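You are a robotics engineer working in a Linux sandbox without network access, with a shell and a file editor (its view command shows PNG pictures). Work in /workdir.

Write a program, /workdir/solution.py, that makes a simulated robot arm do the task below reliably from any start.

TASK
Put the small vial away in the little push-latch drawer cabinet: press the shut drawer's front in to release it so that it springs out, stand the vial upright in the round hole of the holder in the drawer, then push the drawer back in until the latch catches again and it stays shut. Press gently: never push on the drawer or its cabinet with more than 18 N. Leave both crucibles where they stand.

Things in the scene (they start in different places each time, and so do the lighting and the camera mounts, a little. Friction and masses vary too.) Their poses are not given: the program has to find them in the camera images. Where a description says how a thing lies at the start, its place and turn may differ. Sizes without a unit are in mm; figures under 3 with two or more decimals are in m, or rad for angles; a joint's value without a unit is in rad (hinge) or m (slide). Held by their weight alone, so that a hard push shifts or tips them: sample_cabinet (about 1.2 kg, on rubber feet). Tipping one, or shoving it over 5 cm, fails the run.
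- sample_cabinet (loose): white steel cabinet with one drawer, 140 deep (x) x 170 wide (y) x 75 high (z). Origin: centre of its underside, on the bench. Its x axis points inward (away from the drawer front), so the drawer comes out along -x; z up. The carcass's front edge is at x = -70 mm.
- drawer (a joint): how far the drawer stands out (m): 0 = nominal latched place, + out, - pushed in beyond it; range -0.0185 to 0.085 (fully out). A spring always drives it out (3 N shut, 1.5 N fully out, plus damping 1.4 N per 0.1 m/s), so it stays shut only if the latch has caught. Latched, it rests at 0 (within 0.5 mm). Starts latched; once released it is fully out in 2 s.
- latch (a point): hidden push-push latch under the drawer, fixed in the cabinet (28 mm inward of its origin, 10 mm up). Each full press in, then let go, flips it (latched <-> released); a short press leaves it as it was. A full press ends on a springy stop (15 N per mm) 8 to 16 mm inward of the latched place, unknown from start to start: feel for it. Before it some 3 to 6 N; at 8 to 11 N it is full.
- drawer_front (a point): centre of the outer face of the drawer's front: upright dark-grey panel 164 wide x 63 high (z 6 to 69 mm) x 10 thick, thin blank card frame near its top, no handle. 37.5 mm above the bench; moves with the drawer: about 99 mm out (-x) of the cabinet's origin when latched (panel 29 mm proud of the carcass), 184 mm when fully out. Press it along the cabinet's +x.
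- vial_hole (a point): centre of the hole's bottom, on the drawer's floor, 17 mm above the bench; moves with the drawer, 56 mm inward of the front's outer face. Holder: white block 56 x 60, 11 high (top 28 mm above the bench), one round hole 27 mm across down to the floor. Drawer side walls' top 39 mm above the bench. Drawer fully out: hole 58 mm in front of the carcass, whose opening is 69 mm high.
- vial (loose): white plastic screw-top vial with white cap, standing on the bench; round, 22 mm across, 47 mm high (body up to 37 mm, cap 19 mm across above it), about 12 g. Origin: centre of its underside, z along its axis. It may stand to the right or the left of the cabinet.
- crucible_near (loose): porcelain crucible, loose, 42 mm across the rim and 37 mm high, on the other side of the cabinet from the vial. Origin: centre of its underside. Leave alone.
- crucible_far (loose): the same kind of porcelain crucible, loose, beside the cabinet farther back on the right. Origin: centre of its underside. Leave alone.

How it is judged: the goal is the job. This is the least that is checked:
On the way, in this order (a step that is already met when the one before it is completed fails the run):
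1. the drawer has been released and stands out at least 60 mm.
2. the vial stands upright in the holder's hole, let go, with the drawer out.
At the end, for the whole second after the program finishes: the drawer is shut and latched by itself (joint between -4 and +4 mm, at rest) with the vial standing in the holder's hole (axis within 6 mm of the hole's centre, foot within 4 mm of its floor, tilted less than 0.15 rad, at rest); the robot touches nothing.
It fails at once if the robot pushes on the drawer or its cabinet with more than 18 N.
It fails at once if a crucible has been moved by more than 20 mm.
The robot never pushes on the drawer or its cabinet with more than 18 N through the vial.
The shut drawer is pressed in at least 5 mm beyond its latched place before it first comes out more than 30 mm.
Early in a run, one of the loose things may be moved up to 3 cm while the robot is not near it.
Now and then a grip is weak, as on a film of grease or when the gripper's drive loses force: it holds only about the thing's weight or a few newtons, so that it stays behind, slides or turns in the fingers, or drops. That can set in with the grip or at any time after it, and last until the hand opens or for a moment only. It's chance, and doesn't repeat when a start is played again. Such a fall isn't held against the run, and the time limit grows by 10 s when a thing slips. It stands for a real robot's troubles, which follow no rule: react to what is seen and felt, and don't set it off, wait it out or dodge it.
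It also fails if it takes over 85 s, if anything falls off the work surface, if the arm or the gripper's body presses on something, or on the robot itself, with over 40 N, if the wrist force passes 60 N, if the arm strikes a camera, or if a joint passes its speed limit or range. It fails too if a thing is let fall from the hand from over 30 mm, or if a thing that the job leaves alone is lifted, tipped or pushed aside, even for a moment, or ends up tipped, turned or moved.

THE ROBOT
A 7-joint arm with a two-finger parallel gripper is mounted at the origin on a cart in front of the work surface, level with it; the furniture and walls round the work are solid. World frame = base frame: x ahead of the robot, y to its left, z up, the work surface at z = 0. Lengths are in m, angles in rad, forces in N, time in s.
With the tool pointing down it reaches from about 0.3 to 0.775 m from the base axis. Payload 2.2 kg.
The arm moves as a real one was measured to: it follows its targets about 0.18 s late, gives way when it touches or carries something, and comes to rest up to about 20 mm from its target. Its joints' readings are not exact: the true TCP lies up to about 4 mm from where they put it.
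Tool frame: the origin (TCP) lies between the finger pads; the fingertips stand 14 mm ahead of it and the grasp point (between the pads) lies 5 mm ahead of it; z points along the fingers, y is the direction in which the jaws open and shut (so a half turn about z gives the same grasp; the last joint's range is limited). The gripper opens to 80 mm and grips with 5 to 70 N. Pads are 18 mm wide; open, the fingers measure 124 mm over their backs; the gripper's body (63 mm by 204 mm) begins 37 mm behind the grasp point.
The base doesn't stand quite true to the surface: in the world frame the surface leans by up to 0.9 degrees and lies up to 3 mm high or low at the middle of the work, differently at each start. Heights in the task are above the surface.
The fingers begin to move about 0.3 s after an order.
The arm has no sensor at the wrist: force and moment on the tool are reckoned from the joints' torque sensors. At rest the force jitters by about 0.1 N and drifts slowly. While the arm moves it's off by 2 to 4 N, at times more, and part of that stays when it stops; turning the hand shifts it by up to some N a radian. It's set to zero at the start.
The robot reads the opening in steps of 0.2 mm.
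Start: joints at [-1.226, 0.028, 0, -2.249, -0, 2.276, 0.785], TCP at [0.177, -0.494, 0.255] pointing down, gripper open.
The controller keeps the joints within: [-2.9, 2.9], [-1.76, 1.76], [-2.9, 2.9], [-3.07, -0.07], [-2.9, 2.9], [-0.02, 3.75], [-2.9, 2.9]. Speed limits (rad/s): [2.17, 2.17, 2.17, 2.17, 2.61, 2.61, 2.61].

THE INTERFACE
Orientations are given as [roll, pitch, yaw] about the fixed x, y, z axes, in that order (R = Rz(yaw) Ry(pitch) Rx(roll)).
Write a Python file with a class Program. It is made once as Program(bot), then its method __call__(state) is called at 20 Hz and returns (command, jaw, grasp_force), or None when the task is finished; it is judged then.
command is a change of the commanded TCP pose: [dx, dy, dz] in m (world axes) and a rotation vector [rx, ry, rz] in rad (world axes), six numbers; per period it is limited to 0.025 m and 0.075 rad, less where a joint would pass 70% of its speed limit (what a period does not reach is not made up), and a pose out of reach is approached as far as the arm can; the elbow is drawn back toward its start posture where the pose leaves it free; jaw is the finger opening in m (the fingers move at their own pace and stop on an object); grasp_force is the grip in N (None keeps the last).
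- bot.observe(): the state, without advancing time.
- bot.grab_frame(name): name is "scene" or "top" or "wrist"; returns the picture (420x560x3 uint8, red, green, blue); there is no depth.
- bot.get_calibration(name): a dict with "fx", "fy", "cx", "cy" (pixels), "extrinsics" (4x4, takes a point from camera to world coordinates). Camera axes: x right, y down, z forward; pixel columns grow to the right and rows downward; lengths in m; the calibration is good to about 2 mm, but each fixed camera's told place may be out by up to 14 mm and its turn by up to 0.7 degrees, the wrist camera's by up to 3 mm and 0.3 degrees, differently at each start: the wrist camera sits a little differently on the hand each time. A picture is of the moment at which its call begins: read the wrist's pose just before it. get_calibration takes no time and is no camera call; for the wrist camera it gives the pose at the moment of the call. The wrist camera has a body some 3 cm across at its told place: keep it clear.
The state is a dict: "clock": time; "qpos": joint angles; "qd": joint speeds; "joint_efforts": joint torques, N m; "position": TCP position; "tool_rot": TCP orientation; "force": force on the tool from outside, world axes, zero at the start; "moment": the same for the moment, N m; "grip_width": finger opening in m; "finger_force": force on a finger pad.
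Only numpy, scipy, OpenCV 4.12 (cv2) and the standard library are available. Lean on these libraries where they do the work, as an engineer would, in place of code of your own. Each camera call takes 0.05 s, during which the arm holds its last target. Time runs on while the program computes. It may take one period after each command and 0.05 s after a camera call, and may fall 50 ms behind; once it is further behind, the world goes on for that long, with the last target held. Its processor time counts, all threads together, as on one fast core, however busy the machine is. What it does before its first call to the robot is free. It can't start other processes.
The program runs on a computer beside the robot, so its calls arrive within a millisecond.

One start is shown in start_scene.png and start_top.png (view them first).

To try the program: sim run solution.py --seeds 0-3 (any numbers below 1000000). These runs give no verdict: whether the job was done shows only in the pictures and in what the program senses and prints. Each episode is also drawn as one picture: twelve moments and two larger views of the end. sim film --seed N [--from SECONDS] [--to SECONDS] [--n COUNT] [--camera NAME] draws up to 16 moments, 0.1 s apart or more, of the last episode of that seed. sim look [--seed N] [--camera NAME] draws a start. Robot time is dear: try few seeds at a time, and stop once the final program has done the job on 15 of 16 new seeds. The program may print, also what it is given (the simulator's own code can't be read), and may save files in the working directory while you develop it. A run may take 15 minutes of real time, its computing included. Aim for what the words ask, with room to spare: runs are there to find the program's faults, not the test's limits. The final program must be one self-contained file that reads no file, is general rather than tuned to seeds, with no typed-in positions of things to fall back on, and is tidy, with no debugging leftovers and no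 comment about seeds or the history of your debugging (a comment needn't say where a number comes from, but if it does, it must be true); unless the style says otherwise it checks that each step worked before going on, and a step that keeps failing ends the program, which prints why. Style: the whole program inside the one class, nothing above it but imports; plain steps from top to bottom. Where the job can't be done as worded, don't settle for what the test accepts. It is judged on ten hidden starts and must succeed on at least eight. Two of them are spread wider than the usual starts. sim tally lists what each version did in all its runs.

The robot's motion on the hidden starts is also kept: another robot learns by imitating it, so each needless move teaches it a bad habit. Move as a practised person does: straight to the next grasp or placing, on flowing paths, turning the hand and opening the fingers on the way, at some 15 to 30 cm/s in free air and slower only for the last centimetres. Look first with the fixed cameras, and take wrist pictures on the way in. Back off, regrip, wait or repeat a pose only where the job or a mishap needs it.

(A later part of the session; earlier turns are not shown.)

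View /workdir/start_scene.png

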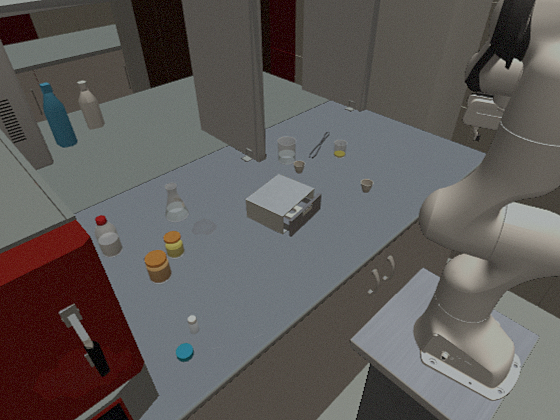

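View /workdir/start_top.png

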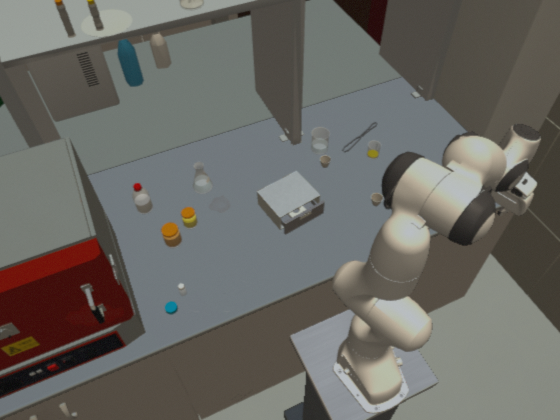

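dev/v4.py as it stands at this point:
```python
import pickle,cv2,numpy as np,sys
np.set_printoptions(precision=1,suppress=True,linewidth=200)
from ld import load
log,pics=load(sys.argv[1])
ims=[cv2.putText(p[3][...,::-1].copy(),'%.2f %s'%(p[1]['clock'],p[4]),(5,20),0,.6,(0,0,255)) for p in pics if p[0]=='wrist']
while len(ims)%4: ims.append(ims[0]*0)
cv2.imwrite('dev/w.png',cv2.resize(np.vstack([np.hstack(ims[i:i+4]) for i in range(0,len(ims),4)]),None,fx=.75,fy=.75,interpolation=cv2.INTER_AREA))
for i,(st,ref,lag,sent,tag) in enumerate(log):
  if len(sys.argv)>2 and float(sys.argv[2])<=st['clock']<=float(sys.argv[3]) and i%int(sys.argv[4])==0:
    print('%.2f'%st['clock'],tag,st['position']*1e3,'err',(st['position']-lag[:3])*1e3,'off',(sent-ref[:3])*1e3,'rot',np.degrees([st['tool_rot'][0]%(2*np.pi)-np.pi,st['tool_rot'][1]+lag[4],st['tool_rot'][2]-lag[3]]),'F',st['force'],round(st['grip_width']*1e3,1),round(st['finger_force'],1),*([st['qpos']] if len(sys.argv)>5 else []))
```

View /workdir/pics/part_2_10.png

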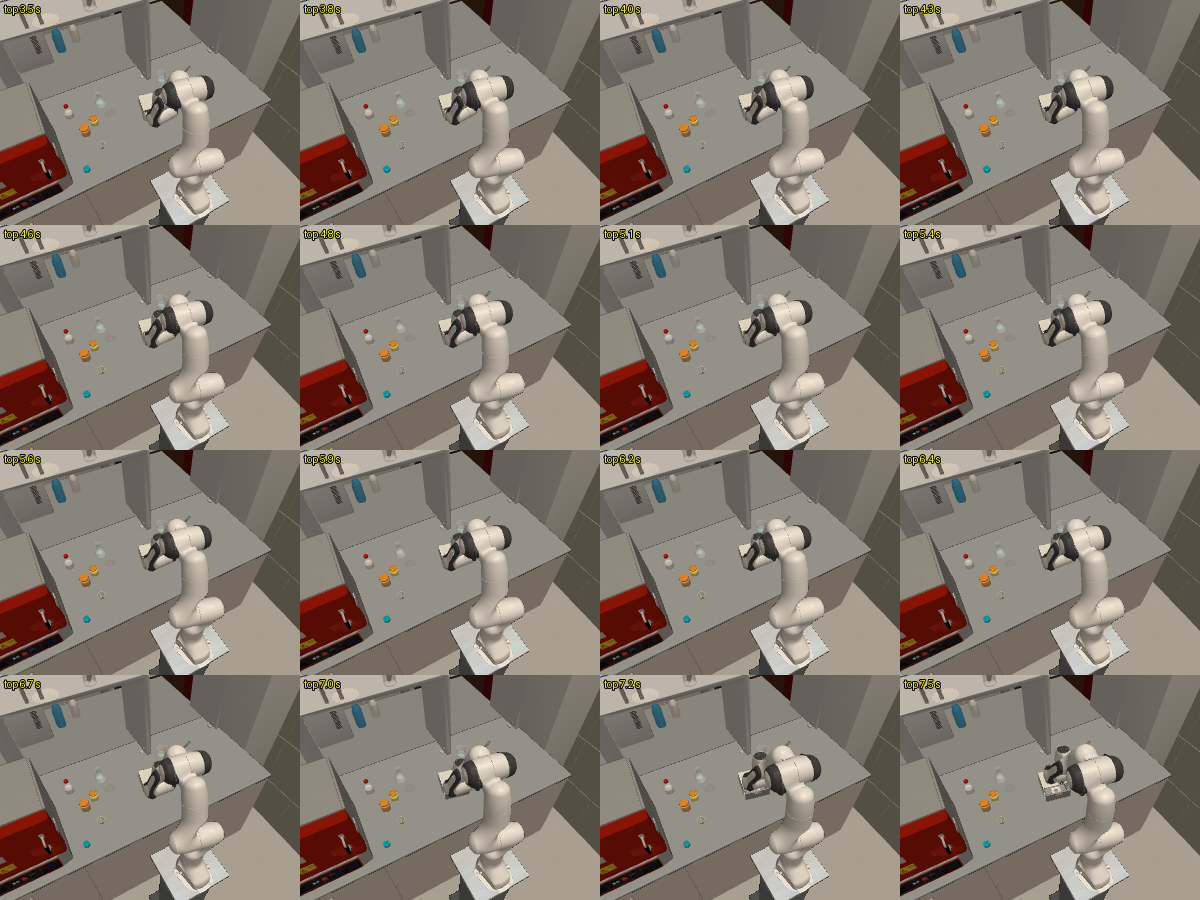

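```bash
cd /workdir; sim film --seed 10 --from 4.3 --to 7.3 --n 16 --camera wrist; python3 dev/v4.py 12996 3.5 7.5 2; cat dev/tail.py dev/off.py dev/t11.py
```

```text
picture: /workdir/pics/part_3_10.png
3.56 open_drawer/press [485.8 -76.5  53.5] err [-0.4  2.   1.7] off [ 7.4 -2.1  3. ] rot [-0.2 -0.2  0.4] F [-0.4 -0.7 -0.5] 0.5 0.0
3.66 open_drawer/press [490.3 -78.6  55.1] err [0.3 0.9 4.2] off [ 6.9 -2.3  1.9] rot [-0.4 -0.3  0.4] F [-0.  -1.5  0.3] 0.5 0.0
3.76 open_drawer/press [494.4 -80.4  55.9] err [ 0.4 -0.1  5.4] off [ 6.4 -2.2  1.6] rot [-0.6 -0.2  0.3] F [ 0.3 -1.7  1.2] 0.5 0.0
3.86 open_drawer/press [497.9 -81.8  55.6] err [ 0.3 -0.6  5.3] off [ 6.  -2.1  1.8] rot [-0.6 -0.1  0. ] F [ 0.1 -1.7  1.1] 0.5 0.0
3.96 open_drawer/press [499.2 -82.4  54.8] err [-1.2 -0.5  4.5] off [ 5.7 -2.   2.3] rot [-0.6  0.  -0.2] F [-2.7  0.2  4.7] 0.5 1.7
4.06 open_drawer/press [499.5 -82.5  54.9] err [-3.1  0.1  4.3] off [ 5.7 -2.   2.2] rot [-0.5  0.1 -0.4] F [-3.1 -0.4  3.7] 0.5 1.7
4.16 open_drawer/press [499.9 -82.5  55. ] err [-4.6  0.4  3.9] off [ 5.7 -2.   2.1] rot [-0.5  0.3 -0.4] F [-3.2 -0.5  2.6] 0.5 1.7
4.26 open_drawer/press [500.2 -82.6  55.2] err [-5.8  0.6  3.3] off [ 5.7 -2.   2.1] rot [-0.5  0.4 -0.4] F [-3.2 -0.6  1.9] 0.5 1.8
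4.36 open_drawer/press [500.9 -82.8  55.2] err [-6.6  0.8  2.7] off [ 5.7 -2.   2.1] rot [-0.5  0.6 -0.5] F [-3.3 -0.6  1.6] 0.5 1.8
4.46 open_drawer/press [501.9 -83.   55.2] err [-7.   1.   2.3] off [ 5.7 -2.   2. ] rot [-0.4  0.6 -0.5] F [-3.5 -1.3  1.4] 0.5 1.8
4.56 open_drawer/press [503.2 -83.3  55.2] err [-7.2  1.1  2. ] off [ 5.7 -2.   2.1] rot [-0.4  0.7 -0.5] F [-3.6 -1.4  1.4] 0.5 1.8
4.66 open_drawer/press [504.5 -83.6  55.2] err [-7.4  1.2  1.8] off [ 5.8 -2.   2. ] rot [-0.4  0.7 -0.5] F [-4.1 -1.2  0.6] 0.5 1.9
4.76 open_drawer/press [505.8 -83.9  55.2] err [-7.4  1.4  1.6] off [ 5.8 -2.   1.9] rot [-0.4  0.7 -0.5] F [-4.5 -1.1  0.1] 0.5 1.9
4.86 open_drawer/press [507.2 -84.3  55.2] err [-7.5  1.6  1.4] off [ 5.8 -2.   2. ] rot [-0.4  0.8 -0.5] F [-5.  -1.1  0.3] 0.5 1.9
4.96 open_drawer/press [508.3 -84.5  55.1] err [-7.7  1.9  1.3] off [ 5.7 -2.   2. ] rot [-0.4  0.8 -0.5] F [-5.8 -0.6  0.9] 0.5 2.3
5.06 open_drawer/press [509.2 -84.8  55.2] err [-8.3  2.3  1.3] off [ 5.8 -2.   2. ] rot [-0.4  0.9 -0.4] F [-5.8 -0.5  0.3] 0.5 2.3
5.16 open_drawer/press [510.2 -85.   55.2] err [-8.7  2.6  1.3] off [ 5.7 -2.   2. ] rot [-0.4  0.9 -0.4] F [-6.3 -0.6  0.7] 0.5 2.4
5.26 open_drawer/press [511.4 -85.3  55.2] err [-8.9  2.8  1.3] off [ 5.8 -2.   2. ] rot [-0.4  0.9 -0.4] F [-6.5 -0.5  0.3] 0.5 2.5
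5.36 open_drawer/press [512.  -85.4  55.1] err [-9.8  3.1  1.2] off [ 5.6 -1.9  2.2] rot [-0.4  1.  -0.4] F [-8.5  0.   2.1] 0.5 3.6
5.46 open_drawer/press [512.1 -85.5  55.2] err [-11.1   3.6   1.1] off [ 5.5 -1.9  2.3] rot [-0.4  1.2 -0.4] F [-8.7  0.5  2.3] 0.5 3.8
5.56 open_drawer/press [512.2 -85.5  55.2] err [-12.3   4.    1. ] off [ 5.4 -1.9  2.4] rot [-0.4  1.3 -0.4] F [-9.6  0.7  2.4] 0.5 4.1
5.66 open_drawer/press [512.3 -85.6  55.3] err [-13.4   4.4   0.6] off [ 5.4 -1.9  2.4] rot [-0.4  1.5 -0.4] F [-10.2   0.8   2.6] 0.5 4.3
5.76 open_drawer/press [512.4 -85.6  55.3] err [-14.4   4.7   0.2] off [ 5.4 -1.9  2.4] rot [-0.4  1.6 -0.3] F [-10.8   0.8   2.5] 0.5 4.5
5.86 open_drawer/press [512.5 -85.7  55.3] err [-15.3   5.   -0.2] off [ 5.4 -1.9  2.4] rot [-0.4  1.7 -0.3] F [-10.9   1.    2. ] 0.5 4.6
5.96 open_drawer/press [512.5 -85.7  55.4] err [-16.2   5.2  -0.6] off [ 5.4 -1.9  2.4] rot [-0.5  1.8 -0.3] F [-11.    1.3   1.7] 0.5 4.8
6.06 open_drawer/press [512.6 -85.8  55.4] err [-17.1   5.5  -0.9] off [ 5.4 -1.9  2.3] rot [-0.5  1.9 -0.3] F [-11.2   1.4   1.3] 0.5 4.9
6.16 open_drawer/let_go/move [512.7 -85.8  55.5] err [-18.    5.8  -1.2] off [ 3.  -1.4  3.7] rot [-0.5  2.  -0.3] F [-11.5   1.4   1. ] 0.5 5.1
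6.26 open_drawer/let_go/move [512.7 -85.8  55.5] err [-18.7   6.   -1.5] off [-1.7 -0.6  6.6] rot [-0.5  2.1 -0.3] F [-11.5   1.6   1. ] 0.5 5.0
6.36 open_drawer/let_go/move [512.6 -85.8  55.4] err [-17.3   5.6  -1.7] off [-2.5 -0.5  7.1] rot [-0.5  2.1 -0.3] F [-10.3   1.3   2.4] 0.5 4.5
6.46 open_drawer/let_go/move [511.6 -85.5  55.4] err [-11.1   3.8  -1.6] off [-2.5 -0.5  7.1] rot [-0.5  2.  -0.3] F [-3.4 -0.4  0.2] 0.5 1.4
6.56 open_drawer/let_go/move [508.  -84.6  55.1] err [-2.7  1.3 -1.6] off [-8.3  0.7 11.6] rot [-0.5  1.6 -0.2] F [-0.5 -1.8  2.4] 0.5 0.9
6.66 open_drawer/let_go/move [499.9 -82.8  54.9] err [ 2.5 -0.6 -1.7] off [-7.7  0.4 14.7] rot [-0.5  1.2 -0.1] F [ 1.  -3.1  0.8] 0.5 0.5
6.76 open_drawer/let_go/move [487.8 -79.8  56.6] err [ 2.8 -1.1 -2.1] off [-6.3  0.4 17.1] rot [-0.3  0.8 -0.3] F [ 0.6 -2.3 -0.8] 0.5 0.0
6.86 open_drawer/let_go/move [477.6 -78.   64.5] err [ 1.5 -1.9 -1.9] off [-4.9  0.4 17.7] rot [-0.2  0.3 -0.4] F [-0.5 -2.5 -2.9] 0.5 0.0
6.96 open_drawer/let_go/move [473.1 -76.9  79.8] err [ 1.3 -2.  -1. ] off [-2.3  0.2 16.2] rot [-0.3 -0.2 -0.5] F [-1.8 -2.1 -3.7] 0.5 0.5
7.06 pick/move [471.9 -75.9 100.5] err [ 1.  -1.1  1.3] off [ 2.2 -0.4 12.6] rot [-0.4 -0.3 -0.4] F [-0.1 -2.6 -2.8] 0.5 0.0
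7.21 pick/move [472.2 -75.1 132.1] err [0.5 0.4 6.7] off [ 4.2 -1.1  7.7] rot [-0.4 -0.8 -0.3] F [ 1.3 -1.8 -1.1] 0.5 0.0
7.31 pick/move [472.9 -76.4 144.7] err [0.4 1.6 8.4] off [ 6.3 -2.5  2.4] rot [-0.4 -1.  -0.1] F [-0.2 -1.5  1.3] 0.5 0.0
7.41 pick/move [474.6 -82.6 150.9] err [0.5 3.2 7. ] off [ 8.8 -3.6 -3. ] rot [-0.2 -0.7  0.1] F [-1.   0.1  1.1] 0.5 0.0


import pickle as _pk, inspect as _in
np.set_printoptions(precision=4,suppress=True,linewidth=200)
_Base=Program
class Program(_Base):
    def __init__(s,bot):
        super().__init__(bot); n='%d'%(bot.get_calibration('scene')['extrinsics'][0,3]*-1e5); print('log',n); s.f=open(f'/workdir/dev/L{n}.pkl','wb')
    def put(s,k,x): _pk.dump((k,x),s.f); s.f.flush()
    def tag(s):
        n=[];g=s.steps
        while g is not None: n.append(g.gi_code.co_name); g=g.gi_yieldfrom
        return '/'.join(n[1:-1])
    def look(s,c):
        cal=s.bot.get_calibration(c); v=super().look(c); s.put(1,(c,s.seen,cal,v.colour,_in.currentframe().f_back.f_code.co_name)); return v
    def meddle(s,r): return r
    def __call__(s,st):
        try: r=super().__call__(st)
        except Exception:
            import traceback; print(traceback.format_exc()); r=None
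        if r is not None:
            s.put(0,(st,s.target.copy(),s.RESPONSE@np.array(s.history),s.sent_position.copy(),s.tag())); r=s.meddle(r)
        return r
def _w(n):
    f=getattr(_Base,n)
    def g(s,*a,**k):
        r=f(s,*a,**k); print('%.2f'%s.state['clock'],n,r); return r
    setattr(Program,n,g)
for _n in VERB: _w(_n)
import sys,pickle,time,numpy as np,cv2
sys.path.insert(0,'/workdir')
np.set_printoptions(precision=4,suppress=True,linewidth=200)
from solution import Program
class Bot:
    def set(s,st,fr): s.st=st; s.fr=fr
    def observe(s): return s.st
    def get_calibration(s,n): return s.fr[n][0]
    def grab_frame(s,n): return s.fr[n][1]
bot=Bot(); P=Program(bot)
_f=P.fit_outline
def f(*a):
    r=_f(*a); P.share=r[1]; return r
P.fit_outline=f
def view(p): bot.set(p[1],{p[0]:(p[2],p[3])}); return P.look(p[0])
exec(open('dev/off.py').read())
sys.path.insert(0,'dev');from ld import load
for n in sys.argv[1:]:
    log,pics=load(n)
    bot.set(pics[0][1],{p[0]:(p[2],p[3]) for p in pics[:2]});v=P.survey();print(n,P.cabinet,v)
    for p in pics[2:]:
        w=view(p)
        if p[4] in('open_drawer','let_go','aim'):
            c=P.find_cabinet(w,P.cabinet,.2,[0.],.002);s=P.share
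            if p is pics[2]: P.cabinet=c
            else: P.track_cabinet(w,.001 if p is pics[3] else 1e-5)
            print(' %.2f'%p[1]['clock'],p[4],'find',c,round(s,2),'track',P.cabinet,round(P.share,2),round(P.drawer_out(w),3))
        if p[4]=='aim':
            try: P.find_hole(w);print('    hole',P.hole,P.share)
            except Exception as e: print('    no hole',P.share)
        if p[4]=='pick': c=P.find_cap(w,v+[0,0,.047],.075);print('   cap',c,P.share,p[1]['position']); 
        if p[4] in('place','search'): c=P.find_cap(w,P.hole+[0,0,.047],.008);print('   seat',c,P.share)
```

View /workdir/pics/part_3_10.png

View /workdir/dev/w.png

```bash
cd /workdir; python3 dev/t11.py 12996 11620
```

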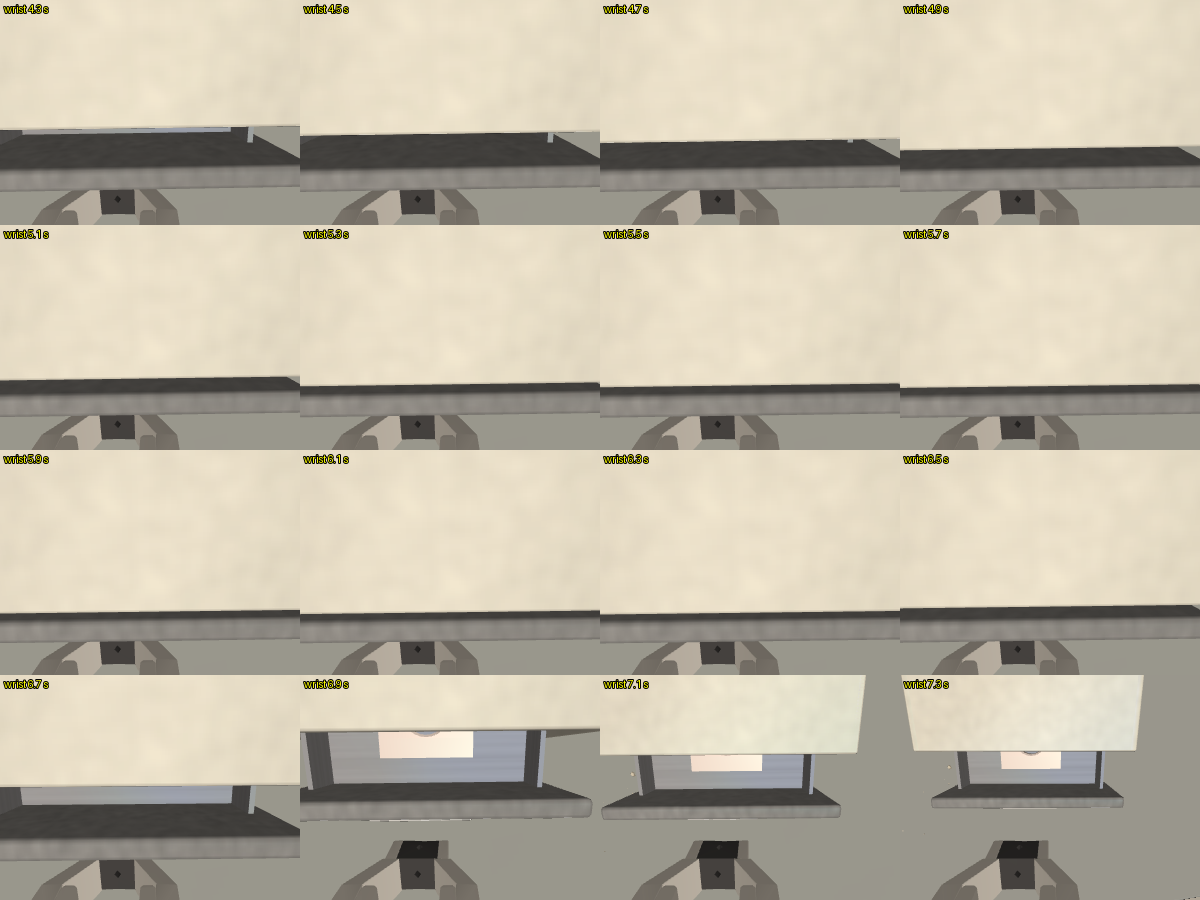

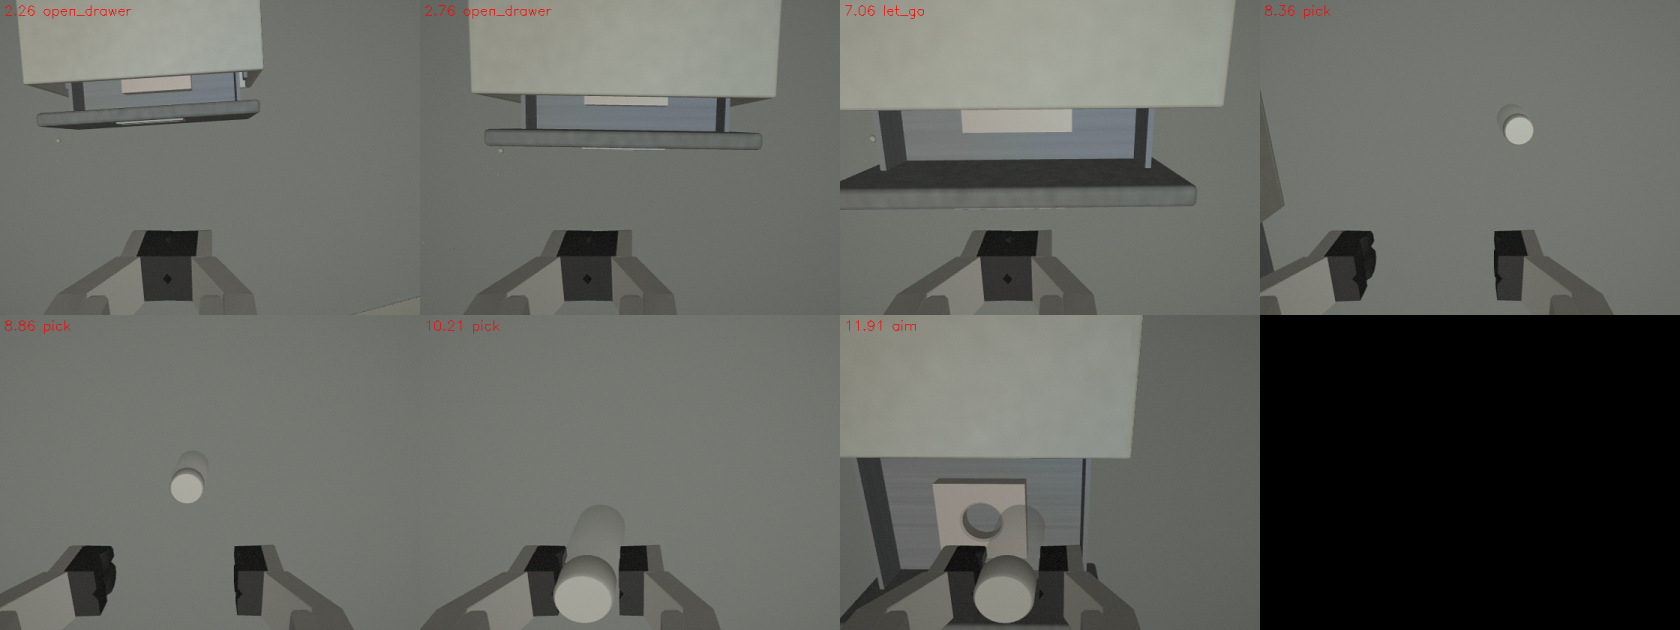

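```text
12996 [ 0.6    -0.1034  0.     -0.2254] [ 0.53   -0.3575  0.    ]
 2.26 open_drawer find [ 0.605  -0.108   0.0008 -0.2344] 1.0 track [ 0.605  -0.108   0.0008 -0.2344] 1.0 0.014
 2.76 open_drawer find [ 0.6041 -0.1066  0.0001 -0.2344] 1.0 track [ 0.6041 -0.1066  0.0001 -0.2344] 1.0 0.001
 7.06 let_go find [ 0.59   -0.0984 -0.0013 -0.2355] 1.0 track [ 0.6041 -0.1066  0.0001 -0.2344] 0.0 0.03
   cap [ 0.536  -0.3662  0.0461] 1.0 [ 0.5217 -0.3209  0.1397]
   cap [ 0.5372 -0.3657  0.0454] 1.0 [ 0.5294 -0.3659  0.1118]
   cap [ 0.538  -0.3636  0.0451] 0.9166666666666666 [ 0.536  -0.3657  0.0365]
 11.91 aim find [ 0.5909 -0.0994  0.0002 -0.2364] 1.0 track [ 0.6041 -0.1066  0.0001 -0.2344] 0.0 0.01
    no hole 0.4857142857142857
11620 [ 0.6284  0.0685  0.     -0.1588] [ 0.6125 -0.2112  0.    ]
 2.85 open_drawer find [ 0.6162  0.0649  0.0034 -0.1686] 1.0 track [ 0.6162  0.0649  0.0034 -0.1686] 1.0 0.085
 3.35 open_drawer find [ 0.6288  0.0449  0.0028 -0.1698] 1.0 track [ 0.6162  0.0649  0.0034 -0.1686] 0.43 0.085
 7.25 let_go find [ 0.6035  0.0104  0.0035 -0.168 ] 0.9 track [ 0.6129  0.0652  0.0034 -0.1685] 0.76 0.085
   cap [ 0.6012 -0.2152  0.0486] 1.0 [ 0.5976 -0.1789  0.1407]
   cap [ 0.6019 -0.2144  0.0471] 1.0 [ 0.6061 -0.2187  0.114 ]
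   cap [ 0.6012 -0.2154  0.0467] 0.9024390243902439 [ 0.6015 -0.2148  0.0375]
 12.35 aim find [ 0.6191  0.0444  0.0034 -0.1665] 0.64 track [ 0.623   0.0671  0.0034 -0.171 ] 0.6 0.085
    no hole 0.2708333333333333
```

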